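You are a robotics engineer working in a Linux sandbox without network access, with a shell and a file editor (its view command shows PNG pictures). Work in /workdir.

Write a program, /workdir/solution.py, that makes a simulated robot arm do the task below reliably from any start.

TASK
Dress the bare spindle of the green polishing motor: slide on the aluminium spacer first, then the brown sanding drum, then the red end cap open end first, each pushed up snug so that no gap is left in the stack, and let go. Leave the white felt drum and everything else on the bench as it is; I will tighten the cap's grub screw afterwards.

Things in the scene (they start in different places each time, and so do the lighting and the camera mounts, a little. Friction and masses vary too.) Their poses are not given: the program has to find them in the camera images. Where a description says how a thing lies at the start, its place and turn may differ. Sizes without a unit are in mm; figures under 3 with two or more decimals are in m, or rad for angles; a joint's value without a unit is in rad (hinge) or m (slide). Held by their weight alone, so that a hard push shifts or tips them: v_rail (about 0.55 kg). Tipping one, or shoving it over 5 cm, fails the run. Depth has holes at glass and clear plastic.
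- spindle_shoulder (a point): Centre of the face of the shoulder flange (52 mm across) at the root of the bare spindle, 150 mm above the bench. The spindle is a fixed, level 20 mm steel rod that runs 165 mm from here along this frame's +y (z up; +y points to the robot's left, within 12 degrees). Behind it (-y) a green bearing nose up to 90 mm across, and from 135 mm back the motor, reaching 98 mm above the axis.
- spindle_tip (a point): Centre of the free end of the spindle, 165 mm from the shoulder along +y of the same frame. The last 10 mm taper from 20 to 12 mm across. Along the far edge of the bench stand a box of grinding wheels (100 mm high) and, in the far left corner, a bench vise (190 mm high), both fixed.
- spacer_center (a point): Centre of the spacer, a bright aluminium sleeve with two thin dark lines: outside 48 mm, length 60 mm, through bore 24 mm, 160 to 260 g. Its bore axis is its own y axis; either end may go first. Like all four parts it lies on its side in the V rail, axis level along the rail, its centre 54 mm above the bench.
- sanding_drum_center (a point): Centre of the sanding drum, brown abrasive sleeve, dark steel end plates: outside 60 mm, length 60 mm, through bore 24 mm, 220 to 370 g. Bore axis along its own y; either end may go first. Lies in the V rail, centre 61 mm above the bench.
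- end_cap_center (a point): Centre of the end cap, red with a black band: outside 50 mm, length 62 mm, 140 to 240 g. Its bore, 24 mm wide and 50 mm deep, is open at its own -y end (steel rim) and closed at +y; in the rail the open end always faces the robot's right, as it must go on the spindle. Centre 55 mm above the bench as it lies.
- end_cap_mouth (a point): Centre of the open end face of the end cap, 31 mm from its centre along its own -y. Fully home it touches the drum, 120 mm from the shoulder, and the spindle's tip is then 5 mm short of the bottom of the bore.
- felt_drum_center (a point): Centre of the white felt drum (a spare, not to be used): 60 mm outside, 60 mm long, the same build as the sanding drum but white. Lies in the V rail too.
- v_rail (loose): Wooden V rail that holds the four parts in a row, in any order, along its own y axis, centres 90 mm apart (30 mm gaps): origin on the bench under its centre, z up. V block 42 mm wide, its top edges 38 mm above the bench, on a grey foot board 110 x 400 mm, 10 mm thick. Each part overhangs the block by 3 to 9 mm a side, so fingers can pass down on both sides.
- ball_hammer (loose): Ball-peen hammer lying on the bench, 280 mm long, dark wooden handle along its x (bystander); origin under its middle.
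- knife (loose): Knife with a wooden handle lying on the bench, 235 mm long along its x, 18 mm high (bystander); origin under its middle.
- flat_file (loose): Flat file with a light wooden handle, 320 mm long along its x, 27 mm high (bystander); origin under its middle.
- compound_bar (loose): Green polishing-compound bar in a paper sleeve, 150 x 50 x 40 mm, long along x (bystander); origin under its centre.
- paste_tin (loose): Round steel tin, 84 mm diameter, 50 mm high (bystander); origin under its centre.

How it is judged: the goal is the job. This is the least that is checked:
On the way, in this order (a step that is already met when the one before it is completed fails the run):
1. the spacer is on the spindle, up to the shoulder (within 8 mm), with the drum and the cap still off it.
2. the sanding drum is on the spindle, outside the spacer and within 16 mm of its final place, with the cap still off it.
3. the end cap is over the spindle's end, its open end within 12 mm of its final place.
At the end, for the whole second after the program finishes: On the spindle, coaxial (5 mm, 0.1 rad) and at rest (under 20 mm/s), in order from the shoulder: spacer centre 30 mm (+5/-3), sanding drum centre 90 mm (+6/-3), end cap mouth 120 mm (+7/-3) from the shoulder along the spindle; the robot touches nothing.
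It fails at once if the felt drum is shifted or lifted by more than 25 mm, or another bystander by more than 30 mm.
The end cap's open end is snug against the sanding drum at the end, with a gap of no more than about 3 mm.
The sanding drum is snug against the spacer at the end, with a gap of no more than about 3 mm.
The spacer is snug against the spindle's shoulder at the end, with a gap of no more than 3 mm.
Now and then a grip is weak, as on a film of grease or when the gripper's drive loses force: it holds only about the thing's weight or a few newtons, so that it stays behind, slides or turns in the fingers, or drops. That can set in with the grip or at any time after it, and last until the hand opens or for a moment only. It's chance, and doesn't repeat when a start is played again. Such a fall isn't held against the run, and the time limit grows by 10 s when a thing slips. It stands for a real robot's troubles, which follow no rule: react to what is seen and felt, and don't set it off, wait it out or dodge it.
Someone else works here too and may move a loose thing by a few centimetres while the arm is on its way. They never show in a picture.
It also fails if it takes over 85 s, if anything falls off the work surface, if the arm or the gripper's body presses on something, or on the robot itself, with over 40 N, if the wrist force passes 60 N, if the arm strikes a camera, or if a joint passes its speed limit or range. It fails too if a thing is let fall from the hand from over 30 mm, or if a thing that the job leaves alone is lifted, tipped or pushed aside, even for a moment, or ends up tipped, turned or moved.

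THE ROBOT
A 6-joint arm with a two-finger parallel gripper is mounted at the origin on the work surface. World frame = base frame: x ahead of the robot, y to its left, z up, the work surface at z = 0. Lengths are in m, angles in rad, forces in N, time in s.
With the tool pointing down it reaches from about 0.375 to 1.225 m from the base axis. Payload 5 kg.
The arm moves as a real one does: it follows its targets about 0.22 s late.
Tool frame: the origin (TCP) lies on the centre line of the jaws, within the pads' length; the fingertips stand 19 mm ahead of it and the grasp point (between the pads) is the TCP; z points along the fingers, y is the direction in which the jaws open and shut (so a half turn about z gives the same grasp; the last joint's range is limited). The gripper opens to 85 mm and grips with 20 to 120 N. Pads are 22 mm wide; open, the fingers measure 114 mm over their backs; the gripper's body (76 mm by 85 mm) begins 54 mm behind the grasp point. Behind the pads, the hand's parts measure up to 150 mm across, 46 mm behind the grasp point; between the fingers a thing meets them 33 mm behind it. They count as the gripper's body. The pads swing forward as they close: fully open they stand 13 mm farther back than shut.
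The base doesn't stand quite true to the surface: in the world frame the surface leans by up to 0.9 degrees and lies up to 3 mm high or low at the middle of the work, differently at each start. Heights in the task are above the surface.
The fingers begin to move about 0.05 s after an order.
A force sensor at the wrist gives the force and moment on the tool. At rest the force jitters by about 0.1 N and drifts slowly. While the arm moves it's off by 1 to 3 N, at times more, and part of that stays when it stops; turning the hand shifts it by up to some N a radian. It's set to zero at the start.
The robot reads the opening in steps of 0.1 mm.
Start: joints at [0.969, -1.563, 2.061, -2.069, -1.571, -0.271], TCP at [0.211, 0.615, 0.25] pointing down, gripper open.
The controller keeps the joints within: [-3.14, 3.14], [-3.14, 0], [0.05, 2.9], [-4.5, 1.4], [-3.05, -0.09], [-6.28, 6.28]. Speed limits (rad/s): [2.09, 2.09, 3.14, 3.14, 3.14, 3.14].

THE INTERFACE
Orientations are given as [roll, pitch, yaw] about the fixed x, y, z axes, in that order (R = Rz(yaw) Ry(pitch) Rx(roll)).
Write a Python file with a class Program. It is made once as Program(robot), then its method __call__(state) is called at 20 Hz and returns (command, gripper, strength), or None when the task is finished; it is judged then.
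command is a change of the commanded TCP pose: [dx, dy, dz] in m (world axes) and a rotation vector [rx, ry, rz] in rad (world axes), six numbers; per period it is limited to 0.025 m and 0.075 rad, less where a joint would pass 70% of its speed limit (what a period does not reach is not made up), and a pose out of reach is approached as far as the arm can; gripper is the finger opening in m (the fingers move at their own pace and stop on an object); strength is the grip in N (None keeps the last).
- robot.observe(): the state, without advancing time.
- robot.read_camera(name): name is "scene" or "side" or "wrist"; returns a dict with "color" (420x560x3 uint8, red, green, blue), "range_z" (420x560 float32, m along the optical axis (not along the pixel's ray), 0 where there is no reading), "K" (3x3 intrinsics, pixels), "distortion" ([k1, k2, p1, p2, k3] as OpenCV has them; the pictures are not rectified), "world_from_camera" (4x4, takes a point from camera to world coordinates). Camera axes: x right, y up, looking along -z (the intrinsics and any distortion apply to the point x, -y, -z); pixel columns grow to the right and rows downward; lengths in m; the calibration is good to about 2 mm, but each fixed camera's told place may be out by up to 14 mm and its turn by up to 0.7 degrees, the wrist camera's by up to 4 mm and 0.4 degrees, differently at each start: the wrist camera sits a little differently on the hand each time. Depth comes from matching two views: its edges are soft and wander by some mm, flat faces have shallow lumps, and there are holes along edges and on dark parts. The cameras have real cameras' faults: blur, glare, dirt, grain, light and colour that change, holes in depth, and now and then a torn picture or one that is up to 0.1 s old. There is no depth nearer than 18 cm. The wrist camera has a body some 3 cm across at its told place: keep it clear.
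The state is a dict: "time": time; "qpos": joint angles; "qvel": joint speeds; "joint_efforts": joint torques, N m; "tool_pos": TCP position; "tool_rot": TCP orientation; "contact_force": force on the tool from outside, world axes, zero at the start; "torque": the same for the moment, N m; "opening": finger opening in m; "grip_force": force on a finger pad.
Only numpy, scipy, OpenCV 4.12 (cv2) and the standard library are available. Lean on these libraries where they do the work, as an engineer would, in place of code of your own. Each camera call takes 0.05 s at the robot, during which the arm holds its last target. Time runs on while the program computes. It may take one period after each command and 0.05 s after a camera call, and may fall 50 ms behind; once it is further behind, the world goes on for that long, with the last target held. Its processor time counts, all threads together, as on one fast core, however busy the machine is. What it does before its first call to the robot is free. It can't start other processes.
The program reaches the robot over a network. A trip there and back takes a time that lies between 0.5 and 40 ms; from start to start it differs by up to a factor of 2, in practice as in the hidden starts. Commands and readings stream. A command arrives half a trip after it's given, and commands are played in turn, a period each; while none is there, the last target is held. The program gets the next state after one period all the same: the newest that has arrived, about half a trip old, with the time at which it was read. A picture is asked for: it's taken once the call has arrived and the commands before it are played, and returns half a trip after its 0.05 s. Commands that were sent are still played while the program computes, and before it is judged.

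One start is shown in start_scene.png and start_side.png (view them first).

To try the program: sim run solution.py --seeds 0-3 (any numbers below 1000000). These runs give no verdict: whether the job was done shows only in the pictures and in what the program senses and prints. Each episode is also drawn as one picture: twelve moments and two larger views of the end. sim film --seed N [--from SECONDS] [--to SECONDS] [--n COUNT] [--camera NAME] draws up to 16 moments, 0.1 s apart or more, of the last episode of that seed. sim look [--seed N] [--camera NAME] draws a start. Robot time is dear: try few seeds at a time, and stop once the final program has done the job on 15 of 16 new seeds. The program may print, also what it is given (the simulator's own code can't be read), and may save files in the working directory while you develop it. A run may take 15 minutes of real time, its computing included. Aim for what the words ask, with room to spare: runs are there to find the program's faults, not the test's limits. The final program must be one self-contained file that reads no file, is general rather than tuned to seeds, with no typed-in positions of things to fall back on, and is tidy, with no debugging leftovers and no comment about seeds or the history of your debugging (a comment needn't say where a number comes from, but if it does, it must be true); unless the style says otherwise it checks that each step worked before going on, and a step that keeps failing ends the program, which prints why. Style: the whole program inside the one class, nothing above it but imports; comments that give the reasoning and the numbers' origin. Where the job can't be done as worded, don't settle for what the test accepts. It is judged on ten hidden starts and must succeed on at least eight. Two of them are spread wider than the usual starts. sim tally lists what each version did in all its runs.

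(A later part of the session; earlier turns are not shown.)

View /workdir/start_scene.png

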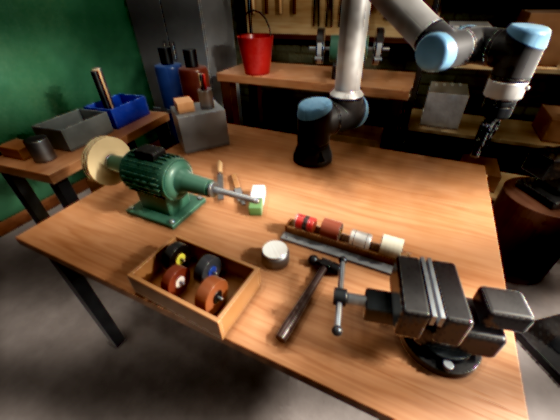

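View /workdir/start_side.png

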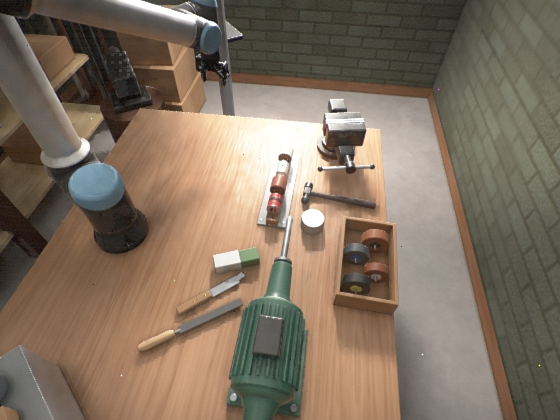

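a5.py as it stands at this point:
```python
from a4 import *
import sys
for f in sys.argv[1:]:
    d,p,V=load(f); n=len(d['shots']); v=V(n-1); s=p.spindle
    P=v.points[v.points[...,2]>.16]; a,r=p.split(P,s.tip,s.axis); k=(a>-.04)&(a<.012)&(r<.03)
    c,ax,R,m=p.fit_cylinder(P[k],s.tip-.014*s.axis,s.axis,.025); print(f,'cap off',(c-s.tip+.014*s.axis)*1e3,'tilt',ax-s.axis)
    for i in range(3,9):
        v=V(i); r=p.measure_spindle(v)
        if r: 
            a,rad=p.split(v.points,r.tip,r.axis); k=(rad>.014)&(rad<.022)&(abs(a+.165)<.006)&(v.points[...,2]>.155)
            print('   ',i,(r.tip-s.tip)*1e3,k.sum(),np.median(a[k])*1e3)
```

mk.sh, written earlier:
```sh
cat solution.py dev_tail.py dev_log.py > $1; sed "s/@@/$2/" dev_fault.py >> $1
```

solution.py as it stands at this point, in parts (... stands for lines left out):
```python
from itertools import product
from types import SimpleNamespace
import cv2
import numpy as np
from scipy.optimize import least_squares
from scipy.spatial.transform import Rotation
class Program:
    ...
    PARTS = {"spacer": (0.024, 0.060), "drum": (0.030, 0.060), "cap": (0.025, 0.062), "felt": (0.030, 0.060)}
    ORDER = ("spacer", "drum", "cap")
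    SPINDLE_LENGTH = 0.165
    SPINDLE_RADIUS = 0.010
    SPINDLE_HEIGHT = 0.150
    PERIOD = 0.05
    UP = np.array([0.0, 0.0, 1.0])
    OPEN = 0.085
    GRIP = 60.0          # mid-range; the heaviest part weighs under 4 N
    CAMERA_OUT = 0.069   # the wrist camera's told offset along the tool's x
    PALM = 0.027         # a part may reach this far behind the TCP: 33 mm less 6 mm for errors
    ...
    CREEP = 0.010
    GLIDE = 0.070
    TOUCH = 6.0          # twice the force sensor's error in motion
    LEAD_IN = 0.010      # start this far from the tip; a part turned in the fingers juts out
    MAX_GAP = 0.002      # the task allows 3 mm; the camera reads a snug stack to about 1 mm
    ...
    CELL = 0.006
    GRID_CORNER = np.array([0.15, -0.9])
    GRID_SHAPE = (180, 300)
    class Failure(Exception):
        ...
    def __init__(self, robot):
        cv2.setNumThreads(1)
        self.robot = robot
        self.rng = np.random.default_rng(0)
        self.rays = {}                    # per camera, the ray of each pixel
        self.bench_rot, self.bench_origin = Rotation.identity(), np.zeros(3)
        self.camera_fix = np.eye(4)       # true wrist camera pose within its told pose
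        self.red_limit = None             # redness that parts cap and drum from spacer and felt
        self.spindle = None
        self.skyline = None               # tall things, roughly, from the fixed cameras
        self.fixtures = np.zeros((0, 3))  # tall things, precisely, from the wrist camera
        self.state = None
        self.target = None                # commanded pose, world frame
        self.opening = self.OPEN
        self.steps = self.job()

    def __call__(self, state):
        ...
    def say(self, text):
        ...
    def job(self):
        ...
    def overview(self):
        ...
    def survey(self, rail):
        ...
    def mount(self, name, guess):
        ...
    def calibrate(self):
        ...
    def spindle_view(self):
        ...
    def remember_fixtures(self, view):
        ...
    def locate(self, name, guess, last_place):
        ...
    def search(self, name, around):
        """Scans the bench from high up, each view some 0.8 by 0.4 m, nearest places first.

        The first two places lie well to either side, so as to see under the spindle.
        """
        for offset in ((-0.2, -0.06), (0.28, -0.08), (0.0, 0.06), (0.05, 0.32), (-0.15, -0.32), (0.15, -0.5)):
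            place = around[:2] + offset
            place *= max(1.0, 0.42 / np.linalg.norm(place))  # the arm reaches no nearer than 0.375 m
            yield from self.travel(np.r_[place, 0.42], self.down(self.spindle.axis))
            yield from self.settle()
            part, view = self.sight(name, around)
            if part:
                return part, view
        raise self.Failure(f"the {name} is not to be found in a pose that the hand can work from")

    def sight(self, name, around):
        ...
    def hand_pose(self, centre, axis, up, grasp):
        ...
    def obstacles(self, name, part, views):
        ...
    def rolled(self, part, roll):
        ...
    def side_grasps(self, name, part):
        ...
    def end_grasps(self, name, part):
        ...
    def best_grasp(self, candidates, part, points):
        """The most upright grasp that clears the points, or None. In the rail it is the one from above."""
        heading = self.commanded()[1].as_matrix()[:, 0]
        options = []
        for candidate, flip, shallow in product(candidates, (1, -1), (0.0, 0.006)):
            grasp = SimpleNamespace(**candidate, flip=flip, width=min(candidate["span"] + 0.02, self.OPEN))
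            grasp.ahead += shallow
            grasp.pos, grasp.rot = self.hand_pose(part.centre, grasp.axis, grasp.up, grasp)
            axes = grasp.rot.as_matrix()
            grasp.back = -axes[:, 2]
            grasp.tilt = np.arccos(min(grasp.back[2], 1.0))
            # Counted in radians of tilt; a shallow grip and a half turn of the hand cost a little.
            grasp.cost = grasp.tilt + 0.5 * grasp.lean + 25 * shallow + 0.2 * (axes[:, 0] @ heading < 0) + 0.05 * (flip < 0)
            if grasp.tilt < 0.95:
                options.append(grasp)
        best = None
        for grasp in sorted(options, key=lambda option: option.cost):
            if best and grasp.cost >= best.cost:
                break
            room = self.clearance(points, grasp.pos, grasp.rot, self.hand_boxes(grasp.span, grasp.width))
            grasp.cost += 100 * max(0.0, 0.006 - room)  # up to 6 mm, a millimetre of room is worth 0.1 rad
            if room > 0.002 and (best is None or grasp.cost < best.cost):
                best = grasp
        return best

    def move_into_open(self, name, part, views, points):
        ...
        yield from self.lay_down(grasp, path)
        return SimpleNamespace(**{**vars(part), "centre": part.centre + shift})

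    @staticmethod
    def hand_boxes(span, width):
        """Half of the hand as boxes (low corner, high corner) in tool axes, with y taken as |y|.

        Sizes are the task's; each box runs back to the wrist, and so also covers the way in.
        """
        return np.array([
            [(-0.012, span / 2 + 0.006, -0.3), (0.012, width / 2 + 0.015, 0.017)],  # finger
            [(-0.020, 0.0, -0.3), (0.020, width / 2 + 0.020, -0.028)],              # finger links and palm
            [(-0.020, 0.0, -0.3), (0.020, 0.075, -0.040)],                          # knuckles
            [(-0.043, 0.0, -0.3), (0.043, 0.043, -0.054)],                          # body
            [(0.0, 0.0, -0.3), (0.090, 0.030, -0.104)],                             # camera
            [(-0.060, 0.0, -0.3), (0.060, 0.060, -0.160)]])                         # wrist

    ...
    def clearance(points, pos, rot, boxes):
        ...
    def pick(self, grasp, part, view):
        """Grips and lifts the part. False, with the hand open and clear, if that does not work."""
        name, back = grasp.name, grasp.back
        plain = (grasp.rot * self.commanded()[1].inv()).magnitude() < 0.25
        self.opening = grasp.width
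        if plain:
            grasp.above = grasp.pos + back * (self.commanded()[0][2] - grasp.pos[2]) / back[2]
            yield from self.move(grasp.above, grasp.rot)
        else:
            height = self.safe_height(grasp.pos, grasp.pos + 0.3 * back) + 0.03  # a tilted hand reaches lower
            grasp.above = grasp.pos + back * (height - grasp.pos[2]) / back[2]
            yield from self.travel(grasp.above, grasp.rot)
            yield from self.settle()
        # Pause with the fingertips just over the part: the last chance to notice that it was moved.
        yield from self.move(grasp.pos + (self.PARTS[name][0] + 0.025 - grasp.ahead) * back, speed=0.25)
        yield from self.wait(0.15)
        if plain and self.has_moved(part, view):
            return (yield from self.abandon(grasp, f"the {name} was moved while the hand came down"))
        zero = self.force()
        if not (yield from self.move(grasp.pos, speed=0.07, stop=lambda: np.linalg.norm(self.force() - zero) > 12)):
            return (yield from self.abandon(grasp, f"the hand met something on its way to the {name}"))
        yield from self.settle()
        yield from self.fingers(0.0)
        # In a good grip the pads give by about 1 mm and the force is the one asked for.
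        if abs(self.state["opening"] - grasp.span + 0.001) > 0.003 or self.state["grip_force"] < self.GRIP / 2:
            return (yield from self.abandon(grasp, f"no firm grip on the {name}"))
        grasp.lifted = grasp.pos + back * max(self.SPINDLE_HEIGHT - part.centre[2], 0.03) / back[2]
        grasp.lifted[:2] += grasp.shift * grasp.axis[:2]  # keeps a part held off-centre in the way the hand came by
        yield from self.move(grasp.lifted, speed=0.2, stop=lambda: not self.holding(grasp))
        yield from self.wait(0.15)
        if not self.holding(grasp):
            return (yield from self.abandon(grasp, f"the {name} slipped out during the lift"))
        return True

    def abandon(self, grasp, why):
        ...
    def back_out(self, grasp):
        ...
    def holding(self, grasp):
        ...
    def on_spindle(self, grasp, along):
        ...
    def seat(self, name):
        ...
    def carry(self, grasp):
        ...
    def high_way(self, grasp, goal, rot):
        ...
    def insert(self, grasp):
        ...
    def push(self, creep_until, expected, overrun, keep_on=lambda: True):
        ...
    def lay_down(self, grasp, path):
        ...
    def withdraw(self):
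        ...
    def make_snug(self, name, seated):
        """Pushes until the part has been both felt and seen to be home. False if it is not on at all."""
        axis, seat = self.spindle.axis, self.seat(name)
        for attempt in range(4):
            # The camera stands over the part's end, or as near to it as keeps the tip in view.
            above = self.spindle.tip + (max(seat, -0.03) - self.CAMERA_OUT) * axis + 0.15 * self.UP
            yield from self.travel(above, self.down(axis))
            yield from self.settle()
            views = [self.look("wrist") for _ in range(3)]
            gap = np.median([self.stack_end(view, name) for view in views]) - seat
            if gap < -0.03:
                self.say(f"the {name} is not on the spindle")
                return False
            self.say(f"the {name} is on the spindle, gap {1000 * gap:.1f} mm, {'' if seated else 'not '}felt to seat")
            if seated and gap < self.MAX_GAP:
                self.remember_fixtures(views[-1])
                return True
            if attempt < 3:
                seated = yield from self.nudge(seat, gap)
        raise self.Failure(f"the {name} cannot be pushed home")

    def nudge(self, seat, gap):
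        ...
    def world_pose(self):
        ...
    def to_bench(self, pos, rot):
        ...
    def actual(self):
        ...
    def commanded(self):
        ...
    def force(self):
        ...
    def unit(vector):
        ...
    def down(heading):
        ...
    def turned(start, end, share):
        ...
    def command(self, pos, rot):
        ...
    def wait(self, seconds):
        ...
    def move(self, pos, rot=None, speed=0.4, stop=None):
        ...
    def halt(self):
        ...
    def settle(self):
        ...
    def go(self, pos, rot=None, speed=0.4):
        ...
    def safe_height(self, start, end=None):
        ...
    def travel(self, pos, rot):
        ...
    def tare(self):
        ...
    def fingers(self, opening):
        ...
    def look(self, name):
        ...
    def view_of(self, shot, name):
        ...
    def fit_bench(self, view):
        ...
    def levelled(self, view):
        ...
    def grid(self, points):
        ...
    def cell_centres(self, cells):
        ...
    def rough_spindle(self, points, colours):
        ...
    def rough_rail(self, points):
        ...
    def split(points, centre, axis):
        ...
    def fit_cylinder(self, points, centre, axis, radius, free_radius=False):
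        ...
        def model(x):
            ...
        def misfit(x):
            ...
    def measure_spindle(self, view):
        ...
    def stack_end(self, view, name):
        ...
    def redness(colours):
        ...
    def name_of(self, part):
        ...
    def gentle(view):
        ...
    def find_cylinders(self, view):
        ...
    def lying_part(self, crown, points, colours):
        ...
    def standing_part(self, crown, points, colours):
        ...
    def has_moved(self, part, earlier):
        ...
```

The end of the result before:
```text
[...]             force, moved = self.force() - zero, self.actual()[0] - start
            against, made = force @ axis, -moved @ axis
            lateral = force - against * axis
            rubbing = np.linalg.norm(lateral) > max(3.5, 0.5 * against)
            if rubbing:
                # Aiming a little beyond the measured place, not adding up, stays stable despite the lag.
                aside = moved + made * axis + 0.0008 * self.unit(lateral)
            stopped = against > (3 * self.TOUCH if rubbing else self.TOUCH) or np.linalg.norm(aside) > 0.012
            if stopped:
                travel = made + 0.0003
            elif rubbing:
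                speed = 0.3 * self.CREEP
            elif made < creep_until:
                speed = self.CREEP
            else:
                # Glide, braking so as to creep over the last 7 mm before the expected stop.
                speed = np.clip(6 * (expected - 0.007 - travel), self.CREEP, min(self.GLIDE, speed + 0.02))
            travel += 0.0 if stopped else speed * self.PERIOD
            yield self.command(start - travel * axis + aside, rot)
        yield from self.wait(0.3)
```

```bash
cd /workdir; cat ed.py - > e9.py <<'E'
rep('''        Sizes are the task's; each box runs back to the wrist, and so also covers the way in.
''','''        Pads, knuckle span and body are sized from the task; links, camera and wrist are estimates.
        Each box runs back to the wrist, and so also covers the way in.
''')
rep('(0.15, -0.5)):','(0.15, -0.35)):')
rep('''            place *= max(1.0, 0.42 / np.linalg.norm(place))  # the arm reaches no nearer than 0.375 m
''','''            # The arm reaches no nearer than 0.375 m, and far out it would come close to the scene camera.
            place = self.unit(place) * np.clip(np.linalg.norm(place), 0.42, 1.0)
''')
rep('''            grasp.cost = grasp.tilt + 0.5 * grasp.lean + 25 * shallow + 0.2 * (axes[:, 0] @ heading < 0) + 0.05 * (flip < 0)
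''','''            half_turn = axes[:, 0] @ heading < 0
            grasp.cost = grasp.tilt + 0.5 * grasp.lean + 25 * shallow + 0.2 * half_turn + 0.05 * (flip < 0)
''')
rep("redness that parts cap and drum from spacer and felt","redness that separates cap and drum from spacer and felt")
open('solution.py','w').write(s)
E
python3 e9.py; awk 'length>120{print FILENAME":"FNR": "$0}' solution.py
cat >> dev_fault.py <<'E'
        if f and f[0] == 'stand':
            s.FAULTS.pop(g.name); s.say('dev: STAND')
            r = s.commanded()[1] * Rotation.from_euler('y', -1.05)
            yield from s.go(np.array([.62, .15, .26])); yield from s.go(np.array([.43, .12, .26]), r); yield from s.go(np.array([.43, .12, .055]), speed=.2)
            s.openfor = 14
            yield from s.wait(0.4); yield from s.go(np.array([.43, .12, .2]), speed=.2)
    def push(s, a, b, c, *k):
        f = s.FAULTS.get('short')
        if f and k and b < .07:
            s.FAULTS.pop('short'); s.say('dev: SHORT'); c = -f
        r = yield from Base.push(s, a, b, c, *k)
        s.say(f"  push {1e3*(r[0]-b):.1f} mm past expected, stop={r[1]} open={s.state['opening']:.4f} gf={s.state['grip_force']:.0f}")
        return r
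    def pick(s, g, part, view):
        n = 0
        for c in (gen := s.pick2(g, part, view)):
            if s.FAULTS.get('stay') == g.name and hasattr(g, 'lifted'):
                n += 1
                if n == 3: s.FAULTS.pop('stay'); s.openfor = 8; s.say('dev: STAY')
            yield c
        return s.res
    def pick2(s, *a):
        s.res = yield from Base.pick(s, *a)
E
sh mk.sh f1.py "spacer=('stand',0)"; sh mk.sh f2.py "short=0.006, stay='drum'"
sim run f1.py --seeds 15 | cut -c1-190;  sim run f2.py --seeds 17 | cut -c1-190
```

```text
solution.py:786:                 rail = SimpleNamespace(centre=self.cell_centres(np.unravel_index(score.argmax(), score.shape)), axis=axis)
solution.py:885:                 if known or not 0.005 < summit - level < 0.02 or any(np.linalg.norm((middle - t)[:2]) < 0.005 for t in tried):
solution.py:921:             centre, axis, radius, misfit = self.fit_cylinder(points[inner], centre + ends.mean() * axis, axis, radius, True)
solution.py:928:         over = (np.abs(along) < 0.022) & (np.abs(across) < 0.6 * radius) & (points[:, 2] > centre[2]) & (radial < radius + 0.01)
solution.py:955:         return SimpleNamespace(centre=np.r_[middle, top - 0.030], axis=self.UP, radius=radius, standing=True, whole=True,
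solution.py:976:                     matches[shift] = np.corrcoef((then - then.mean(axis=0)).ravel(), (now - now.mean(axis=0)).ravel())[0, 1]
seed 15: ran (79.19 s, 0.9 s of it while the program computed)
  peaks (forces smoothed over 0.04 s; joint_speed as a share of its limit): {'wrist_N': 36.82, 'joint_speed': 0.47}
  printed:
      2.6 s    survey felt:[0.5501 0.3101],0.00 drum:[0.5877 0.2271],0.25 cap:[0.6241 0.1459],0.41 spacer:[0.5144 0.3902],0.01
     12.2 s    plan c=[0.5174 0.3956 0.053 ] a=[-0.4128  0.9108  0.0031] st=False red=0.01/0.13 spacer tilt=0.00 lean=0.00 flip=1 ahead=-0.0030 cost=0.00
     18.1 s  dev: STAND
     24.7 s  the spacer fell on the way
     31.7 s    plan c=[0.4245 0.1475 0.0301] a=[0. 0. 1.] st=True red=-0.01/0.13 spacer tilt=0.66 lean=0.91 flip=1 ahead=-0.0028 cost=1.12
     41.0 s    high carry
     47.2 s    push -2.4 mm past expected, stop=True open=0.0470 gf=63
     50.1 s  the spacer is on the spindle, gap 0.6 mm, felt to seat
     51.9 s    plan c=[0.5927 0.2313 0.0606] a=[-0.4142  0.9102 -0.0004] st=False red=0.24/0.13 drum tilt=0.00 lean=0.00 flip=1 ahead=0.0030 cost=0.00
     62.4 s    push -0.2 mm past expected, stop=True open=0.0587 gf=65
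     64.4 s  the drum is on the spindle, gap -0.9 mm, felt to seat
     66.2 s    plan c=[0.6303 0.1501 0.0553] a=[-0.4153  0.9097 -0.0065] st=False red=0.41/0.13 cap tilt=0.01 lean=0.00 flip=1 ahead=-0.0020 cost=0.01
     75.5 s    push -0.0 mm past expected, stop=True open=0.0489 gf=62
     77.6 s  the cap is on the spindle, gap -1.5 mm, felt to seat
     77.6 s  done: spacer, drum and cap are on the spindle and snug
    d/r_222523654.pkl
seed 15 drawn, picture: /workdir/pics/film_29_15.png
1 run
seed 17: ran (72.06 s, 0.57 s of it while the program computed)
  peaks (forces smoothed over 0.04 s; joint_speed as a share of its limit): {'wrist_N': 21.73, 'joint_speed': 0.41}
  printed:
      2.5 s    survey felt:[0.4641 0.2056],0.06 drum:[0.4981 0.1219],0.37 cap:[0.3948 0.371 ],0.55 spacer:[0.4294 0.288 ],0.07
     12.2 s    plan c=[0.4308 0.2871 0.0533] a=[-0.3809  0.9246 -0.0018] st=False red=0.06/0.22 spacer tilt=0.00 lean=0.00 flip=1 ahead=-0.0030 cost=0.00
     24.3 s    push -0.5 mm past expected, stop=True open=0.0470 gf=62
     26.3 s  the spacer is on the spindle, gap 0.3 mm, felt to seat
     28.1 s    plan c=[0.5021 0.1218 0.0609] a=[-0.3797  0.9251  0.0015] st=False red=0.38/0.22 drum tilt=0.00 lean=0.00 flip=1 ahead=0.0030 cost=0.00
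     31.2 s  dev: STAY
     32.0 s  the drum fell on the way
     36.3 s    plan c=[0.503  0.122  0.0608] a=[-0.3856  0.9227 -0.0014] st=False red=0.38/0.22 drum tilt=0.00 lean=0.00 flip=1 ahead=0.0030 cost=0.00
     47.0 s    push -0.5 mm past expected, stop=True open=0.0583 gf=73
     48.9 s  the drum is on the spindle, gap -0.5 mm, felt to seat
     51.4 s    plan c=[0.3962 0.3697 0.0556] a=[-0.3937  0.9192 -0.0061] st=False red=0.57/0.22 cap tilt=0.01 lean=0.00 flip=1 ahead=-0.0020 cost=0.01
     57.5 s  dev: SHORT
     61.1 s    push -6.0 mm past expected, stop=False open=0.0489 gf=62
     63.2 s  the cap is on the spindle, gap 4.4 mm, not felt to seat
     68.5 s    push -0.3 mm past expected, stop=True open=0.0301 gf=4
     70.5 s  the cap is on the spindle, gap -1.2 mm, felt to seat
     70.5 s  done: spacer, drum and cap are on the spindle and snug
    d/r_222815506.pkl
seed 17 drawn, picture: /workdir/pics/film_30_17.png
1 run
```

```bash
cd /workdir; python3 a5.py d/r_222815506.pkl | head -1; cat ed.py - > e10.py <<'E'
rep('''                rail = SimpleNamespace(centre=self.cell_centres(np.unravel_index(score.argmax(), score.shape)), axis=axis)
''','''                cell = np.unravel_index(score.argmax(), score.shape)
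                rail = SimpleNamespace(centre=self.cell_centres(cell), axis=axis)
''')
rep('''                if known or not 0.005 < summit - level < 0.02 or any(np.linalg.norm((middle - t)[:2]) < 0.005 for t in tried):
''','''                rejected = any(np.linalg.norm((middle - other)[:2]) < 0.005 for other in tried)
                if known or rejected or not 0.005 < summit - level < 0.02:
''')
rep('''            centre, axis, radius, misfit = self.fit_cylinder(points[inner], centre + ends.mean() * axis, axis, radius, True)
''','''            centre = centre + ends.mean() * axis
            centre, axis, radius, misfit = self.fit_cylinder(points[inner], centre, axis, radius, True)
''')
rep('''        over = (np.abs(along) < 0.022) & (np.abs(across) < 0.6 * radius) & (points[:, 2] > centre[2]) & (radial < radius + 0.01)
''','''        over = (points[:, 2] > centre[2]) & (radial < radius + 0.01)
''')
rep('''axis=self.UP, radius=radius, standing=True, whole=True,
                               redness''','''axis=self.UP, radius=radius, standing=True,
                               whole=True, redness''')
rep('''                    matches[shift] = np.corrcoef((then - then.mean(axis=0)).ravel(), (now - now.mean(axis=0)).ravel())[0, 1]
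''','''                    then, now = then - then.mean(axis=0), now - now.mean(axis=0)
                    matches[shift] = np.corrcoef(then.ravel(), now.ravel())[0, 1]
''')
rep('''            if seated and gap < self.MAX_GAP:
''','''            # After a hard stop under the fingertips, the camera only has to show the task's own 3 mm.
            if seated and gap < (0.003 if attempt else self.MAX_GAP):
''')
rep('''        # In a good grip''','''        # In a good grip''')
open('solution.py','w').write(s)
E
python3 e10.py; awk 'length>120' solution.py; sed -n 522,990p solution.py
```

View /workdir/pics/film_30_17.png

```text
d/r_222815506.pkl cap off [ 0.4194 -0.0263 -2.1131] tilt [-0.0063  0.0003 -0.009 ]
            yield self.command(start - travel * axis + aside, rot)
        yield from self.wait(0.3)
        return (start - self.actual()[0]) @ axis, stopped

    def lay_down(self, grasp, path):
        """Follows the path and lays the part at the grasp's place, feeling for the support: it may hang low."""
        for pos, rot in path:
            yield from self.move(pos, rot, speed=0.25)
        yield from self.settle()
        if self.holding(grasp):
            yield from self.go(grasp.pos + 0.024 * grasp.back, speed=0.2)  # it cannot slide further and be held
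            zero = yield from self.tare()
            yield from self.move(grasp.pos - 0.002 * grasp.back, speed=self.CREEP,
                                 stop=lambda: np.linalg.norm(self.force() - zero) > 0.7 * self.TOUCH)
            yield from self.wait(0.2)
        yield from self.back_out(grasp)

    def withdraw(self):
        """Opens the hand and takes it straight back along the fingers."""
        yield from self.fingers(self.OPEN)
        pos, rot = self.commanded()
        yield from self.move(pos - 0.07 * rot.as_matrix()[:, 2], speed=0.25)

    def make_snug(self, name, seated):
        """Pushes until the part has been both felt and seen to be home. False if it is not on at all."""
        axis, seat = self.spindle.axis, self.seat(name)
        for attempt in range(4):
            # The camera stands over the part's end, or as near to it as keeps the tip in view.
            above = self.spindle.tip + (max(seat, -0.03) - self.CAMERA_OUT) * axis + 0.15 * self.UP
            yield from self.travel(above, self.down(axis))
            yield from self.settle()
            views = [self.look("wrist") for _ in range(3)]
            gap = np.median([self.stack_end(view, name) for view in views]) - seat
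            if gap < -0.03:
                self.say(f"the {name} is not on the spindle")
                return False
            self.say(f"the {name} is on the spindle, gap {1000 * gap:.1f} mm, {'' if seated else 'not '}felt to seat")
            # After a hard stop under the fingertips, the camera only has to show the task's own 3 mm.
            if seated and gap < (0.003 if attempt else self.MAX_GAP):
                self.remember_fixtures(views[-1])
                return True
            if attempt < 3:
                seated = yield from self.nudge(seat, gap)
        raise self.Failure(f"the {name} cannot be pushed home")

    def nudge(self, seat, gap):
        """Pushes on the part's end with the fingers astride the rod, which needs no grip.

        True if it came to a hard stop about where it should.
        """
        self.opening = 2 * self.SPINDLE_RADIUS + 0.010
        run_up = 0.015
        behind = self.spindle.tip + (seat + gap + run_up + 0.011) * self.spindle.axis  # 11 mm: half a pad
        yield from self.move(behind + 0.07 * self.UP)
        yield from self.go(behind, speed=0.1)
        reached, stopped = yield from self.push(run_up + 0.003, run_up + gap, 0.006)
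        yield from self.move(self.commanded()[0] + 0.008 * self.spindle.axis, speed=0.05)
        yield from self.move(self.commanded()[0] + 0.07 * self.UP, speed=0.25)
        self.opening = self.OPEN
        return stopped and abs(reached - run_up - gap) < 0.004

    # ------------------------------------------------------------------ motion

    def world_pose(self):
        return np.array(self.state["tool_pos"]), Rotation.from_euler("xyz", self.state["tool_rot"])

    def to_bench(self, pos, rot):
        return self.bench_rot.inv().apply(pos - self.bench_origin), self.bench_rot.inv() * rot

    def actual(self):
        return self.to_bench(*self.world_pose())

    def commanded(self):
        return self.to_bench(*self.target)

    def force(self):
        return self.bench_rot.inv().apply(np.array(self.state["contact_force"]))

    @staticmethod
    def unit(vector):
        return vector / np.linalg.norm(vector)

    @staticmethod
    def down(heading):
        """Tool pointing down with its x, the camera's side, along heading."""
        return Rotation.from_euler("xyz", [np.pi, 0.0, np.arctan2(heading[1], heading[0])])

    @staticmethod
    def turned(start, end, share):
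        """Blends two orientations by their angles, so that the last joint never winds up."""
        flip = Rotation.from_euler("x", np.pi)
        first, last = ((rot * flip).as_euler("xyz") for rot in (start, end))
        return Rotation.from_euler("xyz", first + share * (last - first)) * flip

    def command(self, pos, rot):
        pos, rot = self.bench_rot.apply(pos) + self.bench_origin, self.bench_rot * rot
        change = np.r_[pos - self.target[0], (rot * self.target[1].inv()).as_rotvec()]
        self.target = pos, rot
        return change, self.opening, self.GRIP

    def wait(self, seconds):
        for _ in range(round(seconds / self.PERIOD)):
            yield np.zeros(6), self.opening, self.GRIP

    def move(self, pos, rot=None, speed=0.4, stop=None):
        """Straight move with ramps of up to 0.25 s. False if stop() ended it early.

        0.4 m/s and 1.25 rad/s are about four fifths of what a command may ask for.
        """
        start, start_rot = self.commanded()
        rot = start_rot if rot is None else rot
        angle = 10 * (self.turned(start_rot, rot, 0.1) * start_rot.inv()).magnitude()
        periods = max(1, int(np.ceil(max(np.linalg.norm(pos - start) / speed, angle / 1.25) / self.PERIOD)))
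        profile = np.convolve(np.ones(periods), np.ones(min(periods, 5)))
        for share in np.cumsum(profile) / profile.sum():
            yield self.command(start + share * (pos - start), self.turned(start_rot, rot, share))
            if stop and stop():
                yield from self.halt()
                return False
        return True

    def halt(self):
        """Takes back the lead that the target has over the arm, as fast as commands allow."""
        start, rot = self.commanded()
        here = self.actual()[0]
        for pos in np.linspace(start, here, 2 + int(np.linalg.norm(here - start) / 0.02))[1:]:
            yield self.command(pos, rot)

    def settle(self):
        """Waits for the arm to stand still, and makes up once for motion that a joint limit cut short."""
        for _ in range(2):
            yield from self.wait(0.25)
            for _ in range(20):
                if np.abs(self.state["qvel"]).max() < 0.008:
                    break
                yield from self.wait(self.PERIOD)
            (pos, rot), (here, here_rot) = self.commanded(), self.actual()
            if np.linalg.norm(pos - here) < 0.003 and (rot * here_rot.inv()).magnitude() < 0.01:
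                return
            self.target = self.world_pose()
            yield from self.move(pos, rot, speed=0.1)
        raise self.Failure("the arm does not reach its target")

    def go(self, pos, rot=None, speed=0.4):
        yield from self.move(pos, rot, speed)
        yield from self.settle()

    def safe_height(self, start, end=None):
        """TCP height at which the hand clears all that stands within 0.1 m of a place or a straight way."""
        way = np.linspace(start[:2], (start if end is None else end)[:2], 8)
        points = self.skyline[::4]
        near = np.linalg.norm(points[:, None, :2] - way, axis=2).min(axis=1) < 0.1
        return max(points[near, 2].max(initial=0.0) + 0.05, 0.2)

    def travel(self, pos, rot):
        """Moves the empty hand to pos, keeping above everything on the way."""
        start = self.commanded()[0]
        height = self.safe_height(start, pos)
        if start[2] < height - 0.01:
            yield from self.move(np.r_[start[:2], height])
        yield from self.move(np.r_[pos[:2], max(pos[2], height)], rot)
        if pos[2] < height:
            yield from self.move(pos)

    def tare(self):
        """The force reading at rest; the sensor's zero shifts with every move."""
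        readings = []
        for _ in range(3):
            yield from self.wait(self.PERIOD)
            readings.append(self.force())
        return np.mean(readings, axis=0)

    def fingers(self, opening):
        """Opens or shuts the hand and waits until the fingers stand."""
        self.opening = opening
        yield from self.wait(0.15)
        for _ in range(20):
            before = self.state["opening"]
            yield from self.wait(0.1)
            if abs(self.state["opening"] - before) < 0.0003:
                break

    # ------------------------------------------------------------------ seeing

    def look(self, name):
        return self.view_of(self.robot.read_camera(name), name)

    def view_of(self, shot, name):
        """A picture with the bench-frame point of every pixel (NaN where there is no depth)."""
        depth = shot["range_z"]
        if name not in self.rays:
            pixels = np.mgrid[:depth.shape[0], :depth.shape[1]][::-1].reshape(2, -1).T.astype(np.float32)
            flat = cv2.undistortPoints(pixels[:, None], shot["K"], np.array(shot["distortion"]))[:, 0]
            self.rays[name] = np.c_[flat[:, 0], -flat[:, 1], -np.ones(len(flat))]
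        bench_from_world = np.eye(4)
        bench_from_world[:3, :3] = self.bench_rot.inv().as_matrix()
        bench_from_world[:3, 3] = -self.bench_rot.inv().apply(self.bench_origin)
        pose = bench_from_world @ shot["world_from_camera"]
        if name == "wrist":
            pose = pose @ self.camera_fix
        ranges = np.where(depth > 0, depth, np.nan).reshape(-1, 1)
        points = ((self.rays[name] * ranges) @ pose[:3, :3].T + pose[:3, 3]).reshape(*depth.shape, 3)
        return SimpleNamespace(shot=shot, pose=pose, points=points, colour=shot["color"])

    def fit_bench(self, view):
        """A point and the normal of the bench, by RANSAC: boards and box floors lie 10 mm above it."""
        points = view.points[::5, ::5].reshape(-1, 3)
        points = points[(np.abs(points[:, 2]) < 0.05) & (points[:, 0] > 0.0)]
        if len(points) < 300:
            raise self.Failure("the bench is not in the picture")
        terms = np.c_[points[:, :2], np.ones(len(points))]
        triples = self.rng.integers(len(points), size=(100, 3))
        planes = (np.linalg.pinv(terms[triples]) @ points[triples, 2:])[..., 0]
        plane = planes[np.argmax((np.abs(terms @ planes.T - points[:, 2:]) < 0.002).sum(axis=0))]
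        for _ in range(3):
            near = np.abs(terms @ plane - points[:, 2]) < 0.003
            plane = np.linalg.lstsq(terms[near], points[near, 2], rcond=None)[0]
        return points[near].mean(axis=0), self.unit(np.array([-plane[0], -plane[1], 1.0]))

    def levelled(self, view):
        """For an uncalibrated view: takes heights from the bench as that view itself sees it."""
        point, normal = self.fit_bench(view)
        points = np.dstack([view.points[..., :2], (view.points - point) @ normal])
        return SimpleNamespace(**{**vars(view), "points": points})

    def grid(self, points):
        cells = np.floor((points[:, :2] - self.GRID_CORNER) / self.CELL).astype(int)
        cells = cells[((cells >= 0) & (cells < self.GRID_SHAPE)).all(axis=1)]
        counts = np.zeros(self.GRID_SHAPE, np.float32)
        np.add.at(counts, tuple(cells.T), 1)
        return counts

    def cell_centres(self, cells):
        return self.GRID_CORNER + (np.asarray(cells) + 0.5) * self.CELL

    def rough_spindle(self, points, colours):
        """The motor is the greenest body at spindle height; the tip is that body's leftmost end."""
        red, green, blue = colours.astype(float).T
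        high = points[:, 2] > self.SPINDLE_HEIGHT - 0.015
        solid = cv2.morphologyEx((self.grid(points[high]) > 0).astype(np.uint8), cv2.MORPH_CLOSE, np.ones((3, 3)))
        _, labels = cv2.connectedComponents(solid)
        votes = np.bincount(labels.ravel(), self.grid(points[high & (green > 1.15 * red) & (green > blue)]).ravel())
        if votes[1:].max(initial=0) < 100:
            return None
        motor = self.cell_centres(np.argwhere(labels == 1 + np.argmax(votes[1:])))
        behind = motor[:, 1].max() - motor[:, 1]
        body = motor[(behind > 0.2) & (behind < 0.5)]
        if len(body) == 0:
            return None
        tip = np.array([np.median(motor[behind < 0.03, 0]), motor[:, 1].max() - self.CELL])
        return SimpleNamespace(tip=np.r_[tip, self.SPINDLE_HEIGHT], axis=self.unit(np.r_[tip - body.mean(axis=0), 0.0]))

    def rough_rail(self, points):
        """Matches a 330 mm row, 60 to 100 mm high, with nothing as tall beside it (unlike the wheel box)."""
        tops, raised = ((self.grid(points[points[:, 2] < limit]) > 0).astype(np.float32) for limit in (0.1, 0.13))
        x, y = np.mgrid[-36:37, -36:37] * self.CELL
        best, rail = 0.3, None  # a clear view of the rail scores about 0.8
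        for yaw in np.radians(np.arange(-60, 61, 5)):
            axis = np.array([-np.sin(yaw), np.cos(yaw), 0.0])
            along, across = np.abs(x * axis[0] + y * axis[1]), np.abs(x * axis[1] - y * axis[0])
            row = ((along < 0.165) & (across < 0.024)).astype(np.float32)
            rim = ((along < 0.2) & (across > 0.05) & (across < 0.08)).astype(np.float32)
            score = cv2.filter2D(tops, -1, row / row.sum()) - 2 * cv2.filter2D(raised, -1, rim / rim.sum())
            if score.max() > best:
                best = score.max()
                cell = np.unravel_index(score.argmax(), score.shape)
                rail = SimpleNamespace(centre=self.cell_centres(cell), axis=axis)
        return rail

    @staticmethod
    def split(points, centre, axis):
        """Distances of points along a line and away from it."""
        offsets = points - centre
        along = offsets @ axis
        return along, np.sqrt(np.maximum(np.einsum("...i,...i", offsets, offsets) - along ** 2, 0.0))

    def fit_cylinder(self, points, centre, axis, radius, free_radius=False):
        """Robust fit of a roughly level cylinder. Returns centre, axis, radius and the median misfit."""
        points = points[::max(1, len(points) // 600)]
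        side = self.unit(np.cross(axis, self.UP))
        top = np.cross(side, axis)

        def model(x):
            return centre + x[0] * side + x[1] * top, self.unit(axis + x[2] * side + x[3] * top), radius + x[4:].sum()

        def misfit(x):
            new_centre, new_axis, new_radius = model(x)
            return self.split(points, new_centre, new_axis)[1] - new_radius

        # 0.7 mm is the scatter of the wrist camera's depth.
        fit = least_squares(misfit, np.zeros(4 + free_radius), loss="soft_l1", f_scale=0.0007, x_scale="jac",
                            ftol=1e-4, max_nfev=15)
        return *model(fit.x), np.median(np.abs(fit.fun))

    def measure_spindle(self, view):
        """Fits the rod, less its taper, near where it is thought to be. None if that fails."""
        points = view.points.reshape(-1, 3)
        points = points[np.abs(points[:, 2] - self.SPINDLE_HEIGHT) < 0.02]
        tip, axis = self.spindle.tip, self.spindle.axis
        for reach in (0.04, 0.013):
            along, radial = self.split(points, tip, axis)
            near = points[(radial < reach) & (along > -0.2) & (along < 0.05)]
            if len(near) < 1000:
                return None
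            behind = np.percentile(near @ axis, 99.7) - near @ axis
            rod = near[(behind > 0.012) & (behind < 0.15)]
            axis = self.unit(np.array([np.polyfit(rod[:, 1], rod[:, 0], 1)[0], 1.0, 0.0]))
            centre = np.median(rod, axis=0) - 0.8 * self.SPINDLE_RADIUS * self.UP
            centre, axis, _, misfit = self.fit_cylinder(rod, centre, axis, self.SPINDLE_RADIUS)
            tip = centre + axis * np.percentile((near - centre) @ axis, 99.7)
        if misfit > 0.001 or np.ptp(rod @ axis) < 0.12:
            return None
        return SimpleNamespace(tip=tip, axis=axis)

    def stack_end(self, view, name):
        """How far the stack reaches, measured from the tip."""
        points = view.points[view.points[..., 2] > self.spindle.tip[2] + 0.012]
        along, radial = self.split(points, self.spindle.tip, self.spindle.axis)
        skin = along[(np.abs(radial - self.PARTS[name][0] + 0.002) < 0.005) & (along < 0.08)]  # it hangs 2 mm low
        return np.percentile(skin, 99.7) if len(skin) > 300 else -self.SPINDLE_LENGTH

    @staticmethod
    def redness(colours):
        """About 0 for felt and aluminium, 0.25 for the drum and 0.35 for the cap, in dim light or bright."""
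        red, green, _ = colours.astype(float).T
        return (red - green) / (red + green + 1)

    def name_of(self, part):
        big = part.radius > 0.027  # midway between the two sizes
        if big:
            return "drum" if part.standing or part.redness > self.red_limit else "felt"
        return "cap" if part.redness > self.red_limit else "spacer"

    @staticmethod
    def gentle(view):
        """Mask of the pixels where the surface slopes by less than 60 degrees."""
        weight = cv2.GaussianBlur(np.isfinite(view.points[..., 2]).astype(np.float32), (0, 0), 2)
        points = cv2.GaussianBlur(np.nan_to_num(view.points).astype(np.float32), (0, 0), 2) / (weight[..., None] + 1e-9)
        normals = np.cross(cv2.Sobel(points, -1, 1, 0), cv2.Sobel(points, -1, 0, 1))
        return np.abs(normals[..., 2]) > 0.5 * np.linalg.norm(normals, axis=2)

    def find_cylinders(self, view):
        """All bodies of a part's size, lying or standing, anywhere below the spindle.

        A level plane is lowered through the scene; each small island that stands 5 to 20 mm out
        of it is tried as the crown of a part. Steep ground is left out of the islands, so that a
        part does not merge with what it has rolled against.
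        """
        height = np.nan_to_num(view.points[..., 2]).astype(np.float32)
        height[height > 0.135] = 0.0
        smooth = cv2.medianBlur(height, 5) * self.gentle(view)
        raised = height > 0.02
        points, colours = view.points[raised], view.colour[raised]
        found, tried = [], []
        for level in np.arange(0.120, 0.027, -0.004):
            mask = cv2.morphologyEx((smooth > level).astype(np.uint8), cv2.MORPH_CLOSE, np.ones((3, 3), np.uint8))
            _, labels, stats, _ = cv2.connectedComponentsWithStats(mask)
            for label in 1 + np.flatnonzero(stats[1:, cv2.CC_STAT_AREA] > 250):
                left, top, wide, tall, _ = stats[label]
                box = np.s_[top:top + tall, left:left + wide]
                island = view.points[box][(labels[box] == label) & (height[box] > level)]
                if len(island) < 200 or np.ptp(island[:, :2], axis=0).max() > 0.1:
                    continue
                middle, summit = island.mean(axis=0), np.percentile(island[:, 2], 95)
                known = any(np.linalg.norm((middle - part.centre)[:2]) < 0.03 for part in found)
                rejected = any(np.linalg.norm((middle - other)[:2]) < 0.005 for other in tried)
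                if known or rejected or not 0.005 < summit - level < 0.02:
                    continue
                tried.append(middle)
                distance = np.linalg.norm(points[:, :2] - middle[:2], axis=1)
                crown = points[(distance < 0.022) & (np.abs(points[:, 2] - summit) < 0.015)]
                near = points[distance < 0.06], colours[distance < 0.06]
                part = self.standing_part(island, *near) or self.lying_part(crown, *near)
                if part:
                    found.append(part)
        return found

    def lying_part(self, crown, points, colours):
        """The cylinder under a crown, or None if its measures are not a part's."""
        if len(crown) < 100:
            return None
        middle = crown.mean(axis=0)
        # The crown is straight along the axis and bends by 1/radius, some 40 per metre, across it.
        x, y, z = (crown - middle).T
        q = np.linalg.lstsq(np.c_[x * x, x * y, y * y, x, y, np.ones(len(x))], z, rcond=None)[0]
        bends, directions = np.linalg.eigh([[2 * q[0], q[1]], [q[1], 2 * q[2]]])
        if bends[0] > -20:
            return None
        flat = directions[:, 1] * np.copysign(1.0, directions[1, 1])  # in the rail the cap's closed end is to the left
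        axis = self.unit(np.r_[flat, flat @ q[3:5]])
        centre, axis, radius, _ = self.fit_cylinder(crown, middle - 0.024 * self.UP, axis, 0.027, True)
        for _ in range(2):
            along, radial = self.split(points, centre, axis)
            upper = points[:, 2] - centre[2] - along * axis[2] > 0.45 * radius
            skin = upper & (np.abs(radial - radius) < 0.002) & (np.abs(along) < 0.045)
            if skin.sum() < 150:
                return None
            # The fullest stretch of a part's length, which leaves out what touches its ends.
            run = np.sort(along[skin])
            counts = np.searchsorted(run, run + 0.063) - np.arange(len(run))
            ends = np.percentile(run[counts.argmax():][:counts.max()], [1, 99])
            inner = skin & (np.abs(along - ends.mean()) < 0.025)
            centre = centre + ends.mean() * axis
            centre, axis, radius, misfit = self.fit_cylinder(points[inner], centre, axis, radius, True)
        # Soft depth edges make a part measure about 5 mm short.
        if not (0.02 < radius < 0.034 and np.ptp(ends) > 0.048 and misfit < 0.0012 and centre[2] > radius - 0.004):
            return None
        # A patch of a wheel or the tin can fit too. A part fills its whole crown, on both flanks.
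        along, radial = self.split(points, centre, axis)
        across = (points - centre) @ self.unit(np.cross(axis, self.UP))
        over = (points[:, 2] > centre[2]) & (radial < radius + 0.01)
        fitting = over & (np.abs(radial - radius) < 0.0025)
        good, total = (np.histogram2d(along[k], across[k] / radius, (2, 4), ((-0.022, 0.022), (-0.6, 0.6)))[0]
                       for k in (fitting, over))
        whole = (good >= 0.8 * total).all() and good.min() > 0.2 * good.mean()
        # As seen in the wrist pictures, the cap's black band runs from 3 mm before its middle to
        # 10 mm behind. That tells its ends apart after a fall.
        redness = self.redness(colours)
        before, behind = (redness[inner & (np.abs(along - at) < 0.0025)] for at in (-0.007, 0.007))
        if radius < 0.027 and len(before) and len(behind) and behind.mean() > before.mean() + 0.12:
            axis = -axis
        # With the true radius, the depth of the axis is far better determined.
        centre, axis, _, _ = self.fit_cylinder(points[inner], centre, axis, 0.030 if radius > 0.027 else 0.0245)
        return SimpleNamespace(centre=centre, axis=axis, radius=radius, standing=False, whole=whole,
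                               redness=np.percentile(redness[inner], 70))  # above the median, for glare and the band

    def standing_part(self, crown, points, colours):
        """A part that a fall has left on end, on the bench or the foot board: a level disc of its size."""
        top = np.median(crown[:, 2])
        if not 0.056 < top < 0.076 or np.mean(np.abs(crown[:, 2] - top) < 0.002) < 0.6:
            return None
        outline = cv2.convexHull(crown[np.abs(crown[:, 2] - top) < 0.004, :2].astype(np.float32) * 1000)
        middle, outer = cv2.minEnclosingCircle(outline)
        middle, radius = np.array(middle) / 1000, np.sqrt(cv2.contourArea(outline) / np.pi) / 1000
        if not (0.021 < radius < 0.033 and radius > 0.87 * outer / 1000):
            return None
        face = (np.linalg.norm(points[:, :2] - middle, axis=1) < radius) & (points[:, 2] > top - 0.004)
        return SimpleNamespace(centre=np.r_[middle, top - 0.030], axis=self.UP, radius=radius, standing=True,
                               whole=True, redness=np.median(self.redness(colours[face])))

    def has_moved(self, part, earlier):
        """Whether the part's surroundings have shifted since an earlier view.

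        The part is now too near for depth, so its earlier points are projected into a new colour
        picture, as they were and shifted in 12 mm steps, to see which matches best.
        """
        near = np.linalg.norm(earlier.points[::3, ::3, :2] - part.centre[:2], axis=2) < 0.07
        points, colours = earlier.points[::3, ::3][near], earlier.colour[::3, ::3][near].astype(float)
        for _ in range(2):  # a shift must show twice, as a picture can be torn
            view = self.look("wrist")
            matches = {}
            for shift in product(range(-3, 4), repeat=2):
                local = (points + 0.012 * np.r_[shift, 0] - view.pose[:3, 3]) @ view.pose[:3, :3]
                flat = np.c_[local[:, 0], -local[:, 1], -local[:, 2]] / -local[:, 2:]
                column, row = (flat @ view.shot["K"][:2].T).round().astype(int).T  # distortion is far under a step
                free = (column >= 0) & (column < view.colour.shape[1]) & (row >= 0) & (row < 250)  # fingers below
                if free.sum() > 200:
                    then, now = np.sqrt(colours[free]), np.sqrt(view.colour[row[free], column[free]].astype(float))
                    then, now = then - then.mean(axis=0), now - now.mean(axis=0)
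                    matches[shift] = np.corrcoef(then.ravel(), now.ravel())[0, 1]
            if (0, 0) not in matches or matches[0, 0] > max(matches.values()) - 0.05:
                return False
        return True
```

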